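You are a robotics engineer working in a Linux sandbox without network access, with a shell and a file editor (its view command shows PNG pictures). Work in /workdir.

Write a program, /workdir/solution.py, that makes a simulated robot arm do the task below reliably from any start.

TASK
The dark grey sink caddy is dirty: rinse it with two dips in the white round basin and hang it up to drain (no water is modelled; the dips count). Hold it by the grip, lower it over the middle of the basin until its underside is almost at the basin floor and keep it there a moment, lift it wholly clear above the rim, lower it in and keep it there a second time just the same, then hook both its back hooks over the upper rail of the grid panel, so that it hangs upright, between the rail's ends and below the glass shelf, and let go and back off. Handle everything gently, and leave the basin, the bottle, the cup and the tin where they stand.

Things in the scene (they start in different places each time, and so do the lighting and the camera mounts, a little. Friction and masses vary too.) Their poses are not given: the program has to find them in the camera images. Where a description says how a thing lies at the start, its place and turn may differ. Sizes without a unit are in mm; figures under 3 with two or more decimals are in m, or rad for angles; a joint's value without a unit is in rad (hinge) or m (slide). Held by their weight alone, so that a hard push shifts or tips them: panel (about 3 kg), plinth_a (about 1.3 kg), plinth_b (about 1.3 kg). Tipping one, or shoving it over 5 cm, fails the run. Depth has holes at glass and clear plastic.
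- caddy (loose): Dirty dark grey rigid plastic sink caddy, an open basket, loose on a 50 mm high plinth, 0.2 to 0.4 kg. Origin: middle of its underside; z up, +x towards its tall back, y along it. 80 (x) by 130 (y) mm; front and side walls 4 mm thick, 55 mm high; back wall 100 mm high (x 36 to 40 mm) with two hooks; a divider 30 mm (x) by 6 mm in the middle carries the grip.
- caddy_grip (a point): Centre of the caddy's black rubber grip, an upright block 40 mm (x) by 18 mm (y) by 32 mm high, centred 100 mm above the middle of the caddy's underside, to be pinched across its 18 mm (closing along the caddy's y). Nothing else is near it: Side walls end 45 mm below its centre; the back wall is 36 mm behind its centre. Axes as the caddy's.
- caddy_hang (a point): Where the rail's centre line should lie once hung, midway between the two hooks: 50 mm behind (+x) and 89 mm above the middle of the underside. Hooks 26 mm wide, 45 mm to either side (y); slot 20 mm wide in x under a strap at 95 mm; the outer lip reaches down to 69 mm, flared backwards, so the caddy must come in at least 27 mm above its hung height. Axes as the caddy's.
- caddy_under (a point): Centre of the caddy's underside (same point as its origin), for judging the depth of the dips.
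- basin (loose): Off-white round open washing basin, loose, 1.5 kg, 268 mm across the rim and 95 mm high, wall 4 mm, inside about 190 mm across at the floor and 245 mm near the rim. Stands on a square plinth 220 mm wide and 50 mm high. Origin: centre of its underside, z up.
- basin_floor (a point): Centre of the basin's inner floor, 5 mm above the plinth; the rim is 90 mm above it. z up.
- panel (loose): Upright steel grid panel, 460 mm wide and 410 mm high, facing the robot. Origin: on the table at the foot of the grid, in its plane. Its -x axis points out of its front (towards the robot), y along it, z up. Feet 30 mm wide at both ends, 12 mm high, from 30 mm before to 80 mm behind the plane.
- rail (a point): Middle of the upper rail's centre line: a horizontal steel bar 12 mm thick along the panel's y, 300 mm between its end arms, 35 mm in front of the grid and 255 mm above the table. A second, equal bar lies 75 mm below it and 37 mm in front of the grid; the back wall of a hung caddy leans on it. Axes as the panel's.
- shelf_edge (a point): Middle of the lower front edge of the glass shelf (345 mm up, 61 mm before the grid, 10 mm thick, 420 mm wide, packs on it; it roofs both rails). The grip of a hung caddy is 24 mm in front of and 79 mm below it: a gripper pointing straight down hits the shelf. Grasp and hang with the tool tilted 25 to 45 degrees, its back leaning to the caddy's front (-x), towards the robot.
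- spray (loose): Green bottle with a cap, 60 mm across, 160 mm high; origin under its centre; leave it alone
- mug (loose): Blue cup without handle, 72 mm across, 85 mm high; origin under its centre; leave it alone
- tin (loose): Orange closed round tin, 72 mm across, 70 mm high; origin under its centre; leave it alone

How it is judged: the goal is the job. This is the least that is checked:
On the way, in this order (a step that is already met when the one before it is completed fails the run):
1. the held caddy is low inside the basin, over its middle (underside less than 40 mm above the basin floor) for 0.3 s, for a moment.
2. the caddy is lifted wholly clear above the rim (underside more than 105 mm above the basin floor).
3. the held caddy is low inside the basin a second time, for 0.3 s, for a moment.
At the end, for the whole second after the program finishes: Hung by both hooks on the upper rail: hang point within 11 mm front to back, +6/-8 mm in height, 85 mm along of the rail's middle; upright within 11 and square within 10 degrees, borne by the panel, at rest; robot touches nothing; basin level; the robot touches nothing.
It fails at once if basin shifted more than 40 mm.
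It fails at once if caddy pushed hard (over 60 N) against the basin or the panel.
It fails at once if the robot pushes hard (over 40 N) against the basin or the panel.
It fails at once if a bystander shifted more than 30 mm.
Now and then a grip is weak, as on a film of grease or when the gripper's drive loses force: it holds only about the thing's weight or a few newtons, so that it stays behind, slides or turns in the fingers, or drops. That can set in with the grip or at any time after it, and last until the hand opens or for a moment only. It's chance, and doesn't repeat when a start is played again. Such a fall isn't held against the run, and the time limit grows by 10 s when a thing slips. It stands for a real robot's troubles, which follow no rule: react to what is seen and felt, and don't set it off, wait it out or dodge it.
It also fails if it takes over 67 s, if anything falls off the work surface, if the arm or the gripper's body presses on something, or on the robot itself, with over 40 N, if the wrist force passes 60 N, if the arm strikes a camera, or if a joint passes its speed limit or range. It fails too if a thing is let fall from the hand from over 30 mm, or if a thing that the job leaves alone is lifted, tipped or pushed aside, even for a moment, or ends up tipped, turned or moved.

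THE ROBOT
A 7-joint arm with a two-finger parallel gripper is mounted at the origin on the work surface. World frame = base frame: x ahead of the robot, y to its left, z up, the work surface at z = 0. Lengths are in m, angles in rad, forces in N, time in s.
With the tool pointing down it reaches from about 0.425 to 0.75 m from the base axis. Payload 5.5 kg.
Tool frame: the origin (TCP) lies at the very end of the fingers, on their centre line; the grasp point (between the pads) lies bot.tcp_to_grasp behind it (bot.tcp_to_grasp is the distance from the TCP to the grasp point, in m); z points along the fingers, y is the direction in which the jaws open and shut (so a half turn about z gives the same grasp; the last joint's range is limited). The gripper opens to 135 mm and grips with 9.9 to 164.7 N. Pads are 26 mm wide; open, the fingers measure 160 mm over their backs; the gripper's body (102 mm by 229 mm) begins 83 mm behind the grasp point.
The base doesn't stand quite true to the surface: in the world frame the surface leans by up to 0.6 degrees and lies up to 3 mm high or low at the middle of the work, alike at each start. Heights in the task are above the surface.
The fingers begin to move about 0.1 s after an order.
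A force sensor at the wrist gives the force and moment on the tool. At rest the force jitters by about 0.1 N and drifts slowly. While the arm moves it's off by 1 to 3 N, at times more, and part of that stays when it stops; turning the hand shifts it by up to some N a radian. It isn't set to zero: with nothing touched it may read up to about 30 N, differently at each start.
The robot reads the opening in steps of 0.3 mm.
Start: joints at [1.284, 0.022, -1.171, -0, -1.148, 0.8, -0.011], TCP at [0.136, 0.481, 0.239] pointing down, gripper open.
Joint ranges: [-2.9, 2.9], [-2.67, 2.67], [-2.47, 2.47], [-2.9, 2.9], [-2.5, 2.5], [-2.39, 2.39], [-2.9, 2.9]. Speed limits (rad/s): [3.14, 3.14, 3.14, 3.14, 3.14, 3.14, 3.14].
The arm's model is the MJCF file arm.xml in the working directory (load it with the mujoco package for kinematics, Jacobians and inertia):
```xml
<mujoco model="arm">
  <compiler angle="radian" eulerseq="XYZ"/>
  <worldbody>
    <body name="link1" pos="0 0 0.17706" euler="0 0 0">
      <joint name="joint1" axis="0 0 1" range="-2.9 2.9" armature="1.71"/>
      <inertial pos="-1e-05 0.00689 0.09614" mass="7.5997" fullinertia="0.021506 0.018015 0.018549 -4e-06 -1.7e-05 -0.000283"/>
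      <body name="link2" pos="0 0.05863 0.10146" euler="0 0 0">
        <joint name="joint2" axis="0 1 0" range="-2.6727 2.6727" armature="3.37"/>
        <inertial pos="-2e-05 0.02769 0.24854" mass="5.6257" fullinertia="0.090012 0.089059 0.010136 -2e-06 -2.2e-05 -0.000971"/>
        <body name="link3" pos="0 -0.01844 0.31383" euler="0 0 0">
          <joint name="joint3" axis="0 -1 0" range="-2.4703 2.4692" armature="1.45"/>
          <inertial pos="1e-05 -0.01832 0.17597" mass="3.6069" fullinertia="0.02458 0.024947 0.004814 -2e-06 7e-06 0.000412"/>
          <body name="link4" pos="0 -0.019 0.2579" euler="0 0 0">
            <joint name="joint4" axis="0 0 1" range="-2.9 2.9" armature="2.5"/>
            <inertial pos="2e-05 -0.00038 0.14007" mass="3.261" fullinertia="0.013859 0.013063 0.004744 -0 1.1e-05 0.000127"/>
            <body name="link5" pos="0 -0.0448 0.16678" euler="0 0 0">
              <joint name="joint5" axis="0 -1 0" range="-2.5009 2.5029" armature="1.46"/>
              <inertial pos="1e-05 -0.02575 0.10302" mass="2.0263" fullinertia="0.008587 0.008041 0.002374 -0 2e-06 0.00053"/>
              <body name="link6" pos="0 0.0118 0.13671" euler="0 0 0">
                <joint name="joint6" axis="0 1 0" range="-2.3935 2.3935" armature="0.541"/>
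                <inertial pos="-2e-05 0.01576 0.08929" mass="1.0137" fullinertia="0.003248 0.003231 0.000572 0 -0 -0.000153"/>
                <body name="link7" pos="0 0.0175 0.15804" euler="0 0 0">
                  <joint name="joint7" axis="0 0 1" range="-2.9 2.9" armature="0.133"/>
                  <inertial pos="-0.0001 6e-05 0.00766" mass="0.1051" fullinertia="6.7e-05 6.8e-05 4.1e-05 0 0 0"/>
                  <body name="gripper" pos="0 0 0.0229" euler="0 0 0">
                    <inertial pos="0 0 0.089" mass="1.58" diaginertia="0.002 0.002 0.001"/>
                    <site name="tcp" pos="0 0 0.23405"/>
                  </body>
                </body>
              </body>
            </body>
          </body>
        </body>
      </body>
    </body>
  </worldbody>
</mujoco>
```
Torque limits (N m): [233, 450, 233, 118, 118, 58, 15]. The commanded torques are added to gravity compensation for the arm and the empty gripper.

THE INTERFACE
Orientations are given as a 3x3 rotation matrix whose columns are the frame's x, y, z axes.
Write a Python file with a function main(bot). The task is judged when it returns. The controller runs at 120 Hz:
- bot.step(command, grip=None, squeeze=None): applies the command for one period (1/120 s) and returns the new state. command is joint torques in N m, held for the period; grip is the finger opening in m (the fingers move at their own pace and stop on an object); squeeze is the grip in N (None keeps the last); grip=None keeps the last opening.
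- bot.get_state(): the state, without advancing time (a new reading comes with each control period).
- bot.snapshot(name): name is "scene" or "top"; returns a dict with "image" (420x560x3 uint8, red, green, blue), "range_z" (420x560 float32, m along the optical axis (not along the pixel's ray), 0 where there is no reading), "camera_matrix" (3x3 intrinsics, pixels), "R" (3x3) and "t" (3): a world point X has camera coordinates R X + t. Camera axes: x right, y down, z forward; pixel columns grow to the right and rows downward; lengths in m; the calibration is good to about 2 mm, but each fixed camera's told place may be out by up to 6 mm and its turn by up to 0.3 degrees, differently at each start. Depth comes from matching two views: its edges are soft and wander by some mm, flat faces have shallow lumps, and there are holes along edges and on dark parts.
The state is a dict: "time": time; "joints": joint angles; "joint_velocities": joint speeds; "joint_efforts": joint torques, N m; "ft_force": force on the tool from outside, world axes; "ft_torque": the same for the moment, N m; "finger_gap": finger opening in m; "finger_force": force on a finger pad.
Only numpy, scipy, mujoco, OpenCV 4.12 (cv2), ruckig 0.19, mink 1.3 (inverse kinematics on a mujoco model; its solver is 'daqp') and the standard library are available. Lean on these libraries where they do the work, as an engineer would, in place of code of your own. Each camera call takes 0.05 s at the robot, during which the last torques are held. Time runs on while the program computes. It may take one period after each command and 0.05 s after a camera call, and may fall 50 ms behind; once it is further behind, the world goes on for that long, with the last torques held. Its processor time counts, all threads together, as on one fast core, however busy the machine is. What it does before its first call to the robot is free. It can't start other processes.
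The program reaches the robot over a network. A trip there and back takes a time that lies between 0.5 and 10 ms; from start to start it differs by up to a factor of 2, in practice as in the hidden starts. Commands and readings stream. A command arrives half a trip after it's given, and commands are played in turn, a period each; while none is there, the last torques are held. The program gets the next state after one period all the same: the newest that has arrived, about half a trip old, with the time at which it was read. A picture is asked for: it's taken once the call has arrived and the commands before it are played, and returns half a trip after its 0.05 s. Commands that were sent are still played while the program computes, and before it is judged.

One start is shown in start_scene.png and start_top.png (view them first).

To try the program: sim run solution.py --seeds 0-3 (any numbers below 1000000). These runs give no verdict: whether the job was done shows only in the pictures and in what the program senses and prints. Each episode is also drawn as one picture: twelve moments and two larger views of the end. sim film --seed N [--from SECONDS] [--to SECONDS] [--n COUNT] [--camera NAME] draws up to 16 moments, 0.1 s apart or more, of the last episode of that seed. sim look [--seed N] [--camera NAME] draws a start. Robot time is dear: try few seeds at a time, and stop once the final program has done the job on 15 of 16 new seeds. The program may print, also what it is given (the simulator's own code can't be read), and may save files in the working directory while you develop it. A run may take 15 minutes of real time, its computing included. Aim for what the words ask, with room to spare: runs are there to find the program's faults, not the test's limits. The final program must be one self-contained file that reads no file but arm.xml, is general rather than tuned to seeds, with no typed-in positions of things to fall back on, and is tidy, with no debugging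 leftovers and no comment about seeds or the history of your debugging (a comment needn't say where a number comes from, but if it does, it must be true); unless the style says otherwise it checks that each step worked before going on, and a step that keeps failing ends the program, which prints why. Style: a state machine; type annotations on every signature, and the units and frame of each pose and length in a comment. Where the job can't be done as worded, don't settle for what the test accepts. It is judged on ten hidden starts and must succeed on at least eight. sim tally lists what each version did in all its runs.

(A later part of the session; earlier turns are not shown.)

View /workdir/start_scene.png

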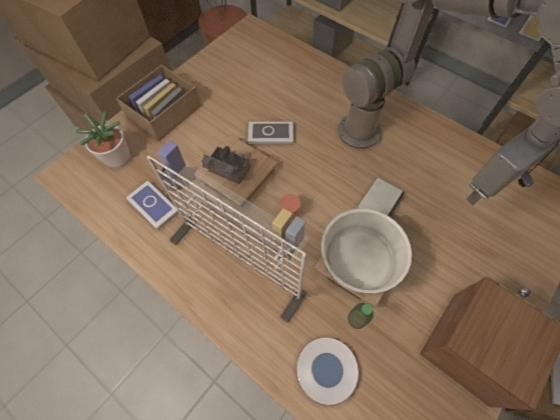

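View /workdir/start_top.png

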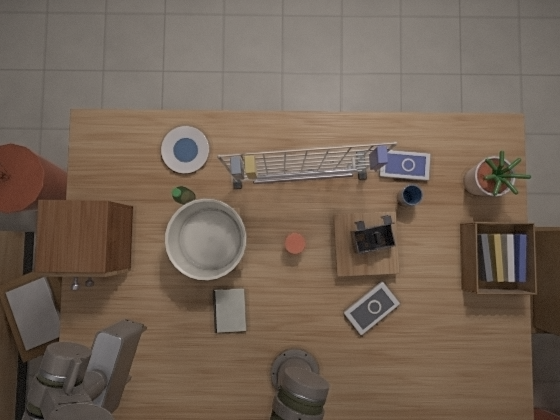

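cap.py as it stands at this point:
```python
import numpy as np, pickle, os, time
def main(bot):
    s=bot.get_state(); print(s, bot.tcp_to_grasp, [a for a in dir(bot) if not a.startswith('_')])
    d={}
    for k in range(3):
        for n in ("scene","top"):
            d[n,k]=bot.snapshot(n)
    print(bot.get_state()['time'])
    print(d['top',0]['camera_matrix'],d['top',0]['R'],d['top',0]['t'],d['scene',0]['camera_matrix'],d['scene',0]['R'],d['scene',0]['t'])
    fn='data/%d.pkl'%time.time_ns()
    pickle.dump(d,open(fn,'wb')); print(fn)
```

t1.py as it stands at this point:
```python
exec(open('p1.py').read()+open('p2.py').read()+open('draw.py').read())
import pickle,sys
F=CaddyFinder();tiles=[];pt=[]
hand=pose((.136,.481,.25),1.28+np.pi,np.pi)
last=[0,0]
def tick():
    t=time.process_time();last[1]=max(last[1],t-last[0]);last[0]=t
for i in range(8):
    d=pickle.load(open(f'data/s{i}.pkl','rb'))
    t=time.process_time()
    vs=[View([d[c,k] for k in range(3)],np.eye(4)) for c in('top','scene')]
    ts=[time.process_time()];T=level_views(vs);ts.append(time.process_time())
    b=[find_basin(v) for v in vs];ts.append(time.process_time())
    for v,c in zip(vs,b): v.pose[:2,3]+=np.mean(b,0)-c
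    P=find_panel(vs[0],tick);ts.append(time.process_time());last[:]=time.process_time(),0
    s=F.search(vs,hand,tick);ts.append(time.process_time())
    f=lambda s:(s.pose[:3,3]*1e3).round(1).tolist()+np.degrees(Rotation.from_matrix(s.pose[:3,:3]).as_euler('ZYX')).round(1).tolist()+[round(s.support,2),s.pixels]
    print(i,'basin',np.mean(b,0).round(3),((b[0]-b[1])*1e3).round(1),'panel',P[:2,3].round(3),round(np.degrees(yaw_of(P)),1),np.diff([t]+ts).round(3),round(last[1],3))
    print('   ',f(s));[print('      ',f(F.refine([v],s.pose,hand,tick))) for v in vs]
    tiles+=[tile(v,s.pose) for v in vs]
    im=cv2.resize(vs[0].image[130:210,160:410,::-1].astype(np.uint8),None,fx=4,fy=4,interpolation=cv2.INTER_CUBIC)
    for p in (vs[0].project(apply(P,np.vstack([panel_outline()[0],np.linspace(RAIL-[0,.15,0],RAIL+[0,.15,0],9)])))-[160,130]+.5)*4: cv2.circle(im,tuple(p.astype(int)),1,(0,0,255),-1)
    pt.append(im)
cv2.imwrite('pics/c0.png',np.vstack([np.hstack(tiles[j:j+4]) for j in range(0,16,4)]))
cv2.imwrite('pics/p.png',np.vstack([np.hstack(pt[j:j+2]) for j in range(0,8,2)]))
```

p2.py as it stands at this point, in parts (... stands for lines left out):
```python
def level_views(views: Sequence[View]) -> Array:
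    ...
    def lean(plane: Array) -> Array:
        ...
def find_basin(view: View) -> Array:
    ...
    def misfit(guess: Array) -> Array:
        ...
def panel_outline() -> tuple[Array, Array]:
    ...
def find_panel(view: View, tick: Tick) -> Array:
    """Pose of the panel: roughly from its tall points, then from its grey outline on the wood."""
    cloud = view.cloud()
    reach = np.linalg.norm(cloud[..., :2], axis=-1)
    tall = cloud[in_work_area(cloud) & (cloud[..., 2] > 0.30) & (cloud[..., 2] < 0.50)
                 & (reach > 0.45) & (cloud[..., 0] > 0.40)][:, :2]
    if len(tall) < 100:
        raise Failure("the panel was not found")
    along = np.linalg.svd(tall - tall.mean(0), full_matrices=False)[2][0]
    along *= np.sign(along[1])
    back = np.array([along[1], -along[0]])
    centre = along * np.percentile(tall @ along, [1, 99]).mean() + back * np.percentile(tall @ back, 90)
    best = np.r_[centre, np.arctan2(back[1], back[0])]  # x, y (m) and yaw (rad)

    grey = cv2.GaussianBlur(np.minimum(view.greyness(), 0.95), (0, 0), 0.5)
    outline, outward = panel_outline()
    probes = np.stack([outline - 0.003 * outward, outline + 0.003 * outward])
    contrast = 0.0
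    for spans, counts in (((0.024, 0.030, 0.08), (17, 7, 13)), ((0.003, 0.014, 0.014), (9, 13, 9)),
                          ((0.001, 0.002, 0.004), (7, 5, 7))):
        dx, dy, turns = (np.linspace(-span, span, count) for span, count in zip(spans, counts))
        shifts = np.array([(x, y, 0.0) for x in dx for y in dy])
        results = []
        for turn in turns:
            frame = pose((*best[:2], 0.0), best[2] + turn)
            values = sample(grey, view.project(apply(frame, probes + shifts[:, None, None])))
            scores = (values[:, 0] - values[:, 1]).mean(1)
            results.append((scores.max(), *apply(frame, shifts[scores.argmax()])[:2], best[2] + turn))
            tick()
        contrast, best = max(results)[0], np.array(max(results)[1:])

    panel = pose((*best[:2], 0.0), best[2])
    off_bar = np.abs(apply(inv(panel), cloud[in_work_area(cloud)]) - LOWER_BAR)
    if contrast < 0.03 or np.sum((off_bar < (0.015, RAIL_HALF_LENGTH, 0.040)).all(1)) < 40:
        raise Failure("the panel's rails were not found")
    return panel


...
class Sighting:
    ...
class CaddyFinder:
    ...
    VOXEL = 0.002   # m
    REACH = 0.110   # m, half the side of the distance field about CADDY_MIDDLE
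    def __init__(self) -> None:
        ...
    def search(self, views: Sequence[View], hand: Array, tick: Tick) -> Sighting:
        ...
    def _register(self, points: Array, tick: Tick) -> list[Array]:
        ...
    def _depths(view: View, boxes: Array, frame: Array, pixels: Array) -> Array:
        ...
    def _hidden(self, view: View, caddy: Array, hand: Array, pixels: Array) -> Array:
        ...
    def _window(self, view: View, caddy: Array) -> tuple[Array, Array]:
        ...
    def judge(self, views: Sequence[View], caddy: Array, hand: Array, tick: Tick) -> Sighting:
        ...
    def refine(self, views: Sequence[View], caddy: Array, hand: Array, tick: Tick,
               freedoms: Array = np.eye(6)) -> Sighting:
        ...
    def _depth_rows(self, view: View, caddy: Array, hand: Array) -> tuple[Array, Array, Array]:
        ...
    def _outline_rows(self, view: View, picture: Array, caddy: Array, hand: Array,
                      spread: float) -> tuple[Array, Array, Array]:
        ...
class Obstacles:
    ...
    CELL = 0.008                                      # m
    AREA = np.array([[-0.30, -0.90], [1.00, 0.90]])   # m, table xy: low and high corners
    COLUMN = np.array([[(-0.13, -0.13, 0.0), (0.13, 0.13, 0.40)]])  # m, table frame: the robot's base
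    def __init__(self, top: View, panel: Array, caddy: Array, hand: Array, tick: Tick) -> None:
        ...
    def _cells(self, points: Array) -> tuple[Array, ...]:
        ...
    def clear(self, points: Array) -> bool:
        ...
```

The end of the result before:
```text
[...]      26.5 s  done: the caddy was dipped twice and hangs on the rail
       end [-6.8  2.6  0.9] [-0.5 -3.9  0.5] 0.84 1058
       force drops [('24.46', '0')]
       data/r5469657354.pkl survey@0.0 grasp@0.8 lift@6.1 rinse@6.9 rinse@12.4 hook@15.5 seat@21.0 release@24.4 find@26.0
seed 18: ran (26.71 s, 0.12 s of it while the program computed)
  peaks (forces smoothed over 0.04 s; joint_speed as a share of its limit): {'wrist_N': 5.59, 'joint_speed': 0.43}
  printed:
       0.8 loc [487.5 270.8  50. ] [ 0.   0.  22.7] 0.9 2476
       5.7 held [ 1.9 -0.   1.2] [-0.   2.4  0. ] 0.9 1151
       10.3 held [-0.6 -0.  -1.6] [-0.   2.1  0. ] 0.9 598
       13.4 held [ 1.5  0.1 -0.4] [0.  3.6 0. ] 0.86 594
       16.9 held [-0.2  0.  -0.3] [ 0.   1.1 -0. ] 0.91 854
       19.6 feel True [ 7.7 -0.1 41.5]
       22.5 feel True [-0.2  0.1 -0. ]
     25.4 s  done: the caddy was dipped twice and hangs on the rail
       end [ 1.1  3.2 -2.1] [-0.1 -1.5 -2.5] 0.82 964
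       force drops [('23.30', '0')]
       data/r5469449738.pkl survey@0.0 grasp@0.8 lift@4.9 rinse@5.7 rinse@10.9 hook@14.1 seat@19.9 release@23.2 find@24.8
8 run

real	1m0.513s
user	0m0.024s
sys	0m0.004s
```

```bash
cd /workdir; cat > cap.py <<'E'
import numpy as np, pickle, time
def main(bot):
    d={(n,k):bot.snapshot(n) for k in range(3) for n in ("scene","top")}
    fn='data/c%d.pkl'%time.time_ns()
    pickle.dump(d,open(fn,'wb')); print(fn)
E
(sim run cap.py --seeds 13; sim run cap.py --seeds 100-131) | awk '/^seed [0-9]+: /{s=$2;sub(":","",s)} /data\/c/{print "mv "$1" data/s"s".pkl"}' | sh
cat > t1.py <<'E'
exec(open('p1.py').read()+open('p2.py').read()+open('draw.py').read())
import pickle,sys
F=CaddyFinder();tiles=[];pt=[]
hand=pose((.136,.481,.25),1.28,np.pi);tick=lambda:None;OUT={}
for i in list(range(8))+[13]+list(range(100,132)):
    d=pickle.load(open(f'data/s{i}.pkl','rb'))
    vs=[View([d[c,k] for k in range(3)],np.eye(4)) for c in('top','scene')]
    T=level_views(vs)
    try:
        b=[find_basin(v) for v in vs]
        for v,c in zip(vs,b): v.pose[:2,3]+=np.mean(b,0)-c
        P=find_panel(vs[0],tick);F.panel=P;F.basin=np.mean(b,0)
        s=F.search(vs,hand,tick)
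    except Failure as e:
        tb=sys.exc_info()[2].tb_next.tb_frame.f_locals
        print(i,'FAIL',e,tb.get('contrast'),tb.get('centre'),tb.get('along'),tb.get('best'));P=tb.get('panel',np.eye(4));s=None
    if s:
        OUT[i]=(F.basin,P,s.pose,Obstacles(vs[0],P,s.pose,hand,tick).heights)
        print(i,'basin',np.mean(b,0).round(3),((b[0]-b[1])*1e3).round(1),'panel',P[:2,3].round(3),round(np.degrees(yaw_of(P)),1),(s.pose[:3,3]*1e3).round(0),np.degrees(rotvec_of(s.pose)).round(1),round(s.support,2),s.pixels)
    im=cv2.resize(vs[0].image[120:210,160:410,::-1].astype(np.uint8),None,fx=2.6,fy=2.6,interpolation=cv2.INTER_CUBIC)
    for p in (vs[0].project(apply(P,panel_outline()[0]))-[160,120]+.5)*2.6: cv2.circle(im,tuple(p.astype(int)),1,(0,0,255),-1)
    cv2.putText(im,str(i),(3,15),0,.5,(255,255,255));pt.append(im)
pt+=[pt[0]*0]
for k in (0,1): cv2.imwrite(f'pics/p{k}.png',np.vstack([np.hstack(pt[j:j+3]) for j in range(21*k,21*k+21,3)]))
pickle.dump(OUT,open('data/out.pkl','wb'))
E
python t1.py
```

View /workdir/pics/p0.png

```text
0 basin [0.534 0.303] [4.2 6.9] panel [0.701 0.001] -6.4 [ 468. -331.   52.] [ 0.3  2.9 14.2] 0.88 1812
1 basin [ 0.519 -0.278] [-6.6  7.8] panel [ 0.677 -0.028] 3.5 [385. 316.  52.] [ 0.6  2.4 -0.5] 0.88 2390
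2 basin [0.484 0.356] [3.3 2.6] panel [ 0.728 -0.016] -2.2 [ 427. -251.   51.] [ 0.5  0.5 -8.1] 0.87 2169
3 basin [ 0.432 -0.257] [-3.1 -2.3] panel [ 0.717 -0.037] -6.9 [456. 322.  51.] [ 0.2  1.1 -3.3] 0.88 2419
4 basin [0.456 0.324] [-3.7  1.5] panel [0.722 0.007] 2.5 [ 546. -208.   51.] [0.3 2.1 0.8] 0.79 1487
5 basin [ 0.476 -0.229] [-8.1  0.9] panel [0.687 0.002] 0.0 [510. 233.  50.] [-0.8  0.3 -5.7] 0.87 2343
6 basin [0.507 0.265] [-5.8  3.5] panel [0.715 0.086] 1.7 [ 513. -307.   51.] [  1.4   0.3 -22.8] 0.89 1942
7 basin [ 0.427 -0.201] [-2.6 -0.1] panel [ 0.689 -0.025] -3.7 [460. 266.  51.] [ -0.5   1.2 -18.1] 0.89 2493
13 FAIL the panel's rails were not found 0.067184635 [0.67921451 0.04251024] [0.04607434 0.99893801] [ 0.67723251  0.03928059 -0.06642399]
100 basin [0.477 0.314] [-5.  -7.6] panel [ 0.715 -0.001] 7.1 [ 476. -257.   50.] [-1.   0.6  1.3] 0.92 2119
101 basin [ 0.533 -0.254] [-7.5 -2.2] panel [0.718 0.069] -0.3 [407. 280.  51.] [-0.8  1.5 -6.3] 0.88 2381
102 basin [0.456 0.271] [7.3 3.1] panel [ 0.664 -0.042] 6.1 [ 421. -325.   51.] [-1.3  2.2 13.5] 0.87 1780
103 FAIL the panel's rails were not found 0.08666782 [0.6544637  0.07855298] [0.0649437  0.99788893] [ 0.65135515  0.07211123 -0.07482278]
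104 basin [0.521 0.27 ] [-3.1 -1.8] panel [0.719 0.02 ] 0.6 [ 490. -324.   51.] [ 1.2  3.1 14.5] 0.87 1894
105 basin [0.438 0.207] [1.2 7.1] panel [0.701 0.056] 2.9 [ 433. -194.   51.] [  0.4   0.  -19.1] 0.93 2236
106 basin [ 0.443 -0.324] [-4.4 -0.3] panel [0.715 0.037] -6.3 [453. 267.  50.] [ 1.4  2.2 33.9] 0.87 2512
107 basin [0.528 0.283] [-6.1  2.2] panel [ 0.681 -0.109] -3.1 [ 492. -350.   51.] [  1.6   0.8 -33.2] 0.9 1428
108 basin [0.446 0.302] [ 2.4 -4.1] panel [ 0.703 -0.037] -6.0 [ 501. -300.   51.] [ 0.4  0.1 -8.5] 0.89 1558
109 basin [ 0.415 -0.253] [-2.5 -4.5] panel [ 0.712 -0.103] 0.6 [540. 321.  50.] [0.  0.8 6.7] 0.9 2541
110 basin [ 0.432 -0.329] [-0.4  2.8] panel [0.697 0.042] 4.9 [472. 365.  50.] [  0.1   0.5 -21.5] 0.88 2563
111 basin [0.431 0.224] [ 7.1 -6.1] panel [0.695 0.02 ] 4.0 [ 431. -376.   51.] [  1.    1.6 -30.7] 0.87 2126
112 basin [0.435 0.33 ] [-6.9  5.2] panel [0.737 0.004] -5.3 [ 510. -278.   51.] [-0.6  2.1 24.4] 0.88 1873
113 basin [0.421 0.272] [ 5.9 -0.9] panel [ 0.731 -0.039] 5.0 [ 500. -303.   51.] [  1.6   1.6 -16. ] 0.88 2079
114 FAIL the panel's rails were not found 0.07747301 [0.66024534 0.09022407] [-0.00938026  0.999956  ] [ 0.6599138   0.09122466 -0.00178627]
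115 basin [ 0.532 -0.308] [-6.6  3.9] panel [0.731 0.032] -3.8 [442. 177.  51.] [ -1.3   1.2 -11. ] 0.88 2315
116 basin [0.516 0.233] [4.1 0.4] panel [ 0.721 -0.031] 3.7 [ 452. -323.   53.] [  19.4    7.2 -154.5] 0.51 2895
117 basin [0.44  0.234] [3.5 9. ] panel [ 0.702 -0.04 ] 5.4 [ 503. -301.   50.] [ -1.4   2.2 -31.5] 0.89 1701
118 basin [ 0.481 -0.267] [3.5 9.5] panel [ 0.717 -0.003] 6.7 [532. 174.  50.] [1.8 1.6 7.1] 0.84 1981
119 basin [0.493 0.31 ] [1.1 6.5] panel [ 0.703 -0.073] 0.1 [ 511. -279.   50.] [ -0.8   0.7 -19.7] 0.88 1549
120 basin [0.467 0.246] [-1.7  0. ] panel [ 0.698 -0.081] -5.3 [ 462. -347.   52.] [ 0.1 -0.9 -7.9] 0.89 1811
121 basin [0.454 0.324] [-4.7 -4.2] panel [0.688 0.073] 2.4 [ 422. -272.   50.] [ 0.8  1.9 18.5] 0.89 2206
122 basin [0.506 0.318] [-2.6 -3.9] panel [ 0.718 -0.083] 1.3 [ 513. -299.   50.] [-0.4  1.2 10.6] 0.89 1777
123 basin [ 0.495 -0.253] [0.4 1.9] panel [ 0.702 -0.019] -3.6 [521. 318.  50.] [ 0.5  0.4 17.8] 0.92 2566
124 basin [ 0.447 -0.308] [ 4.5 -2.2] panel [ 0.716 -0.054] 5.9 [433. 366.  51.] [ 0.3  1.3 32.2] 0.87 2709
125 basin [0.411 0.256] [ 2.5 -0.6] panel [0.651 0.028] -3.2 [ 525. -343.   50.] [ -1.4  -1.  -14.4] 0.92 1339
126 basin [0.466 0.242] [ 2.5 -3.5] panel [ 0.718 -0.04 ] -2.1 [ 418. -197.   51.] [ -1.4   0.2 -16.8] 0.9 2188
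127 basin [0.434 0.289] [-0.7  4.5] panel [ 0.682 -0.035] -5.8 [ 384. -326.   51.] [ 1.   0.8 19.8] 0.9 2203
128 FAIL the panel's rails were not found 0.07652621 [ 0.66900741 -0.05108017] [-0.13173572  0.99128487] [ 0.66648832 -0.04902829  0.12361976]
129 FAIL the panel's rails were not found 0.058386058 [0.66640177 0.00419867] [0.00275416 0.99999621] [ 0.66382084  0.0043101  -0.03792083]
130 basin [ 0.438 -0.338] [6.7 4.2] panel [0.709 0.083] -6.2 [479. 314.  51.] [-0.   0.6 12.2] 0.88 2479
131 basin [0.488 0.378] [-4.8 -1. ] panel [ 0.715 -0.069] -3.4 [ 522. -241.   51.] [-0.1  1.9 14.4] 0.87 1585
```

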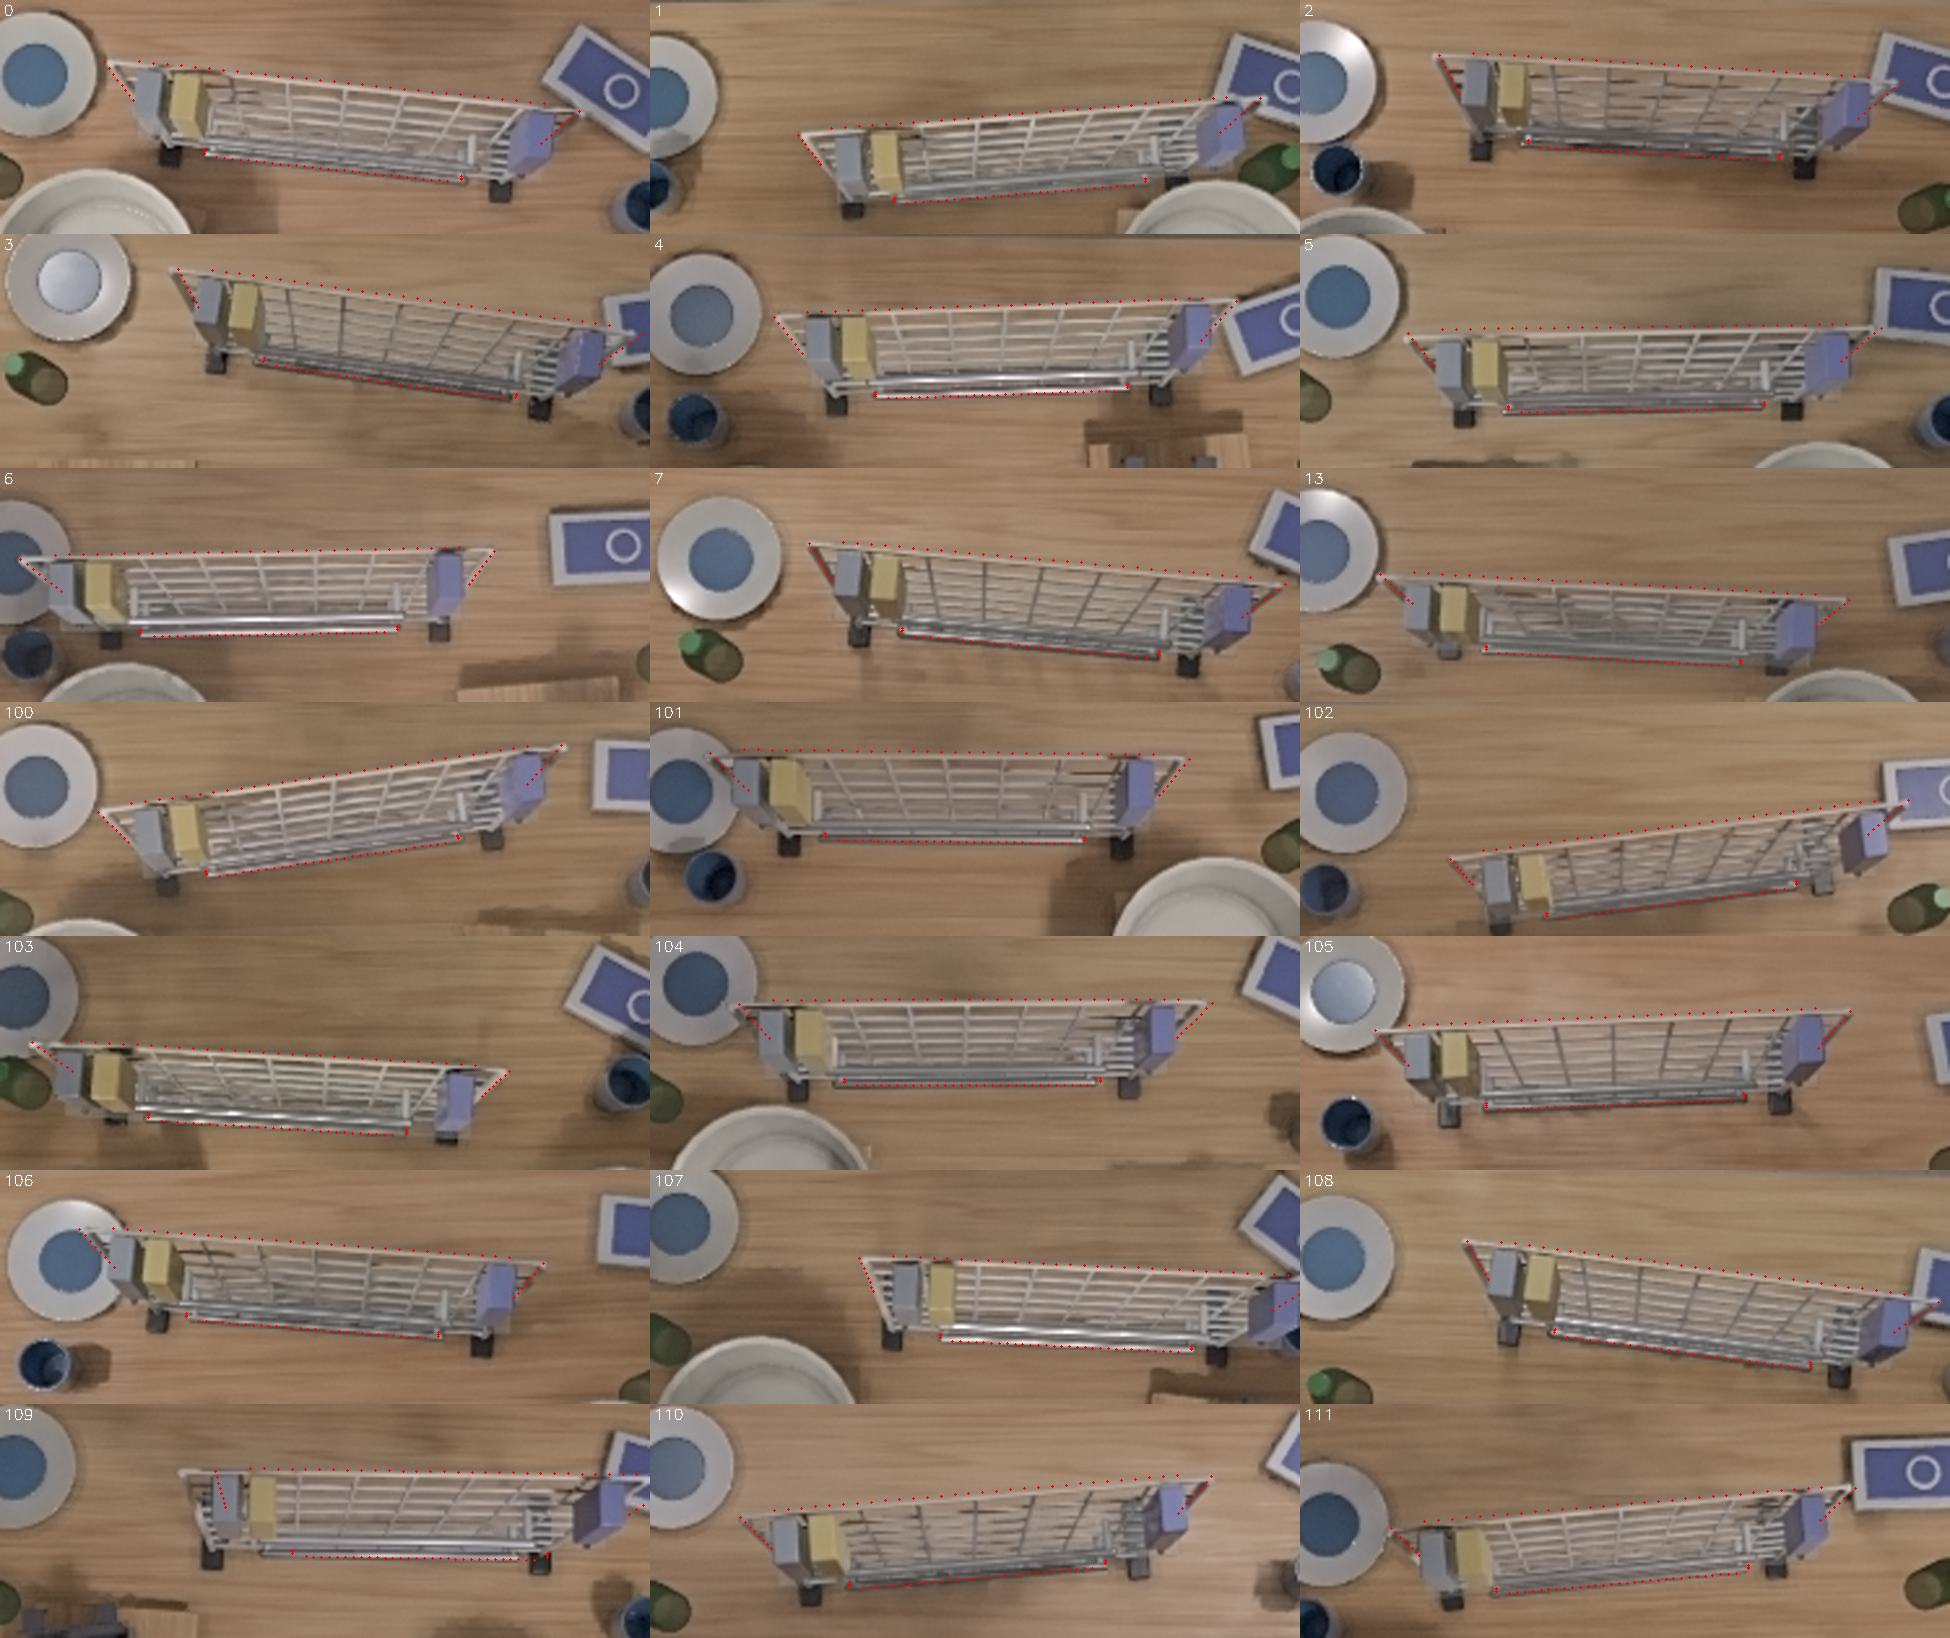

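```bash
cd /workdir; cat > ed.py <<'E'
def sub(f,*reps):
    s=open(f).read()
    for a,b in reps:
        assert a in s,a;s=s.replace(a,b)
    open(f,'w').write(s)
E
python - <<'E'
from ed import sub
sub('p2.py',('''    off_bar = np.abs(apply(inv(panel), cloud[in_work_area(cloud)]) - LOWER_BAR)
    if contrast < 0.03 or np.sum((off_bar < (0.015, RAIL_HALF_LENGTH, 0.040)).all(1)) < 40:
        raise Failure("the panel's rails were not found")
''','''    if contrast < 0.025 or inside(PANEL_BOXES, panel, tall, 0.015).mean() < 0.7:
        raise Failure("the panel's outline was not found")
'''),
('''& (cloud[..., 0] > 0.40)][:, :2]
''','''& (cloud[..., 0] > 0.40)]
'''),
('''    along = np.linalg.svd(tall - tall.mean(0), full_matrices=False)[2][0]
''','''    plan = tall[:, :2]
    along = np.linalg.svd(plan - plan.mean(0), full_matrices=False)[2][0]
'''),("tall @ along","plan @ along"),("tall @ back","plan @ back"),
("(((0.024, 0.030, 0.08), (17, 7, 13)), ((0.003, 0.014, 0.014), (9, 13, 9)),","(((0.021, 0.006, 0.08), (15, 3, 17)), ((0.003, 0.008, 0.012), (9, 9, 9)),"))
sub('t1.py',("    if s:\n","    if s:\n        if s.support<.8: tiles+=[tile(v,s.pose) for v in vs];t=vs[0];pl=t.paleness();tiles.append(cv2.resize(np.dstack([pl<.5*np.median(pl[in_work_area(t.cloud())]),t.greyness()>.8,t.greyness()>.8]).astype(np.uint8)[tuple(slice(int(x)-34,int(x)+34) for x in t.project(apply(s.pose,CADDY_MIDDLE))[::-1])]*255,None,fx=7,fy=7,interpolation=0))\n"),("pt+=[","cv2.imwrite('pics/c0.png',np.vstack([np.hstack(tiles[j:j+3]) for j in range(0,len(tiles),3)]))\npt+=["))
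E
python t1.py | egrep "FAIL|^(13|103|109|114|116|128|129) "
```

View /workdir/pics/c0.png

View /workdir/pics/p1.png

```text
13 basin [ 0.489 -0.244] [-4.3  1.3] panel [0.677 0.039] -3.8 [489. 309.  52.] [ -0.8   4.2 -23.8] 0.8 2458
103 basin [ 0.424 -0.344] [-2.7  9. ] panel [0.651 0.072] -4.2 [448. 284.  49.] [-0.5  0.8  5.9] 0.92 2154
109 basin [ 0.415 -0.253] [-2.5 -4.5] panel [ 0.712 -0.068] 0.8 [540. 321.  50.] [0.  0.8 6.7] 0.9 2541
114 basin [ 0.487 -0.312] [-6.3 -3.1] panel [0.66  0.091] -0.1 [405. 260.  51.] [-0.9  0.6  6.5] 0.87 2082
116 basin [0.516 0.233] [4.1 0.4] panel [ 0.721 -0.03 ] 3.7 [ 452. -323.   53.] [  19.4    7.2 -154.5] 0.51 2895
128 basin [ 0.479 -0.351] [ 7.1 -1.2] panel [ 0.667 -0.049] 7.1 [466. 331.  51.] [-0.7  0.9 22.5] 0.87 2518
129 basin [ 0.429 -0.251] [-5.3  5.9] panel [0.664 0.004] -2.1 [435. 246.  51.] [  1.    1.7 -32.1] 0.91 2357
```

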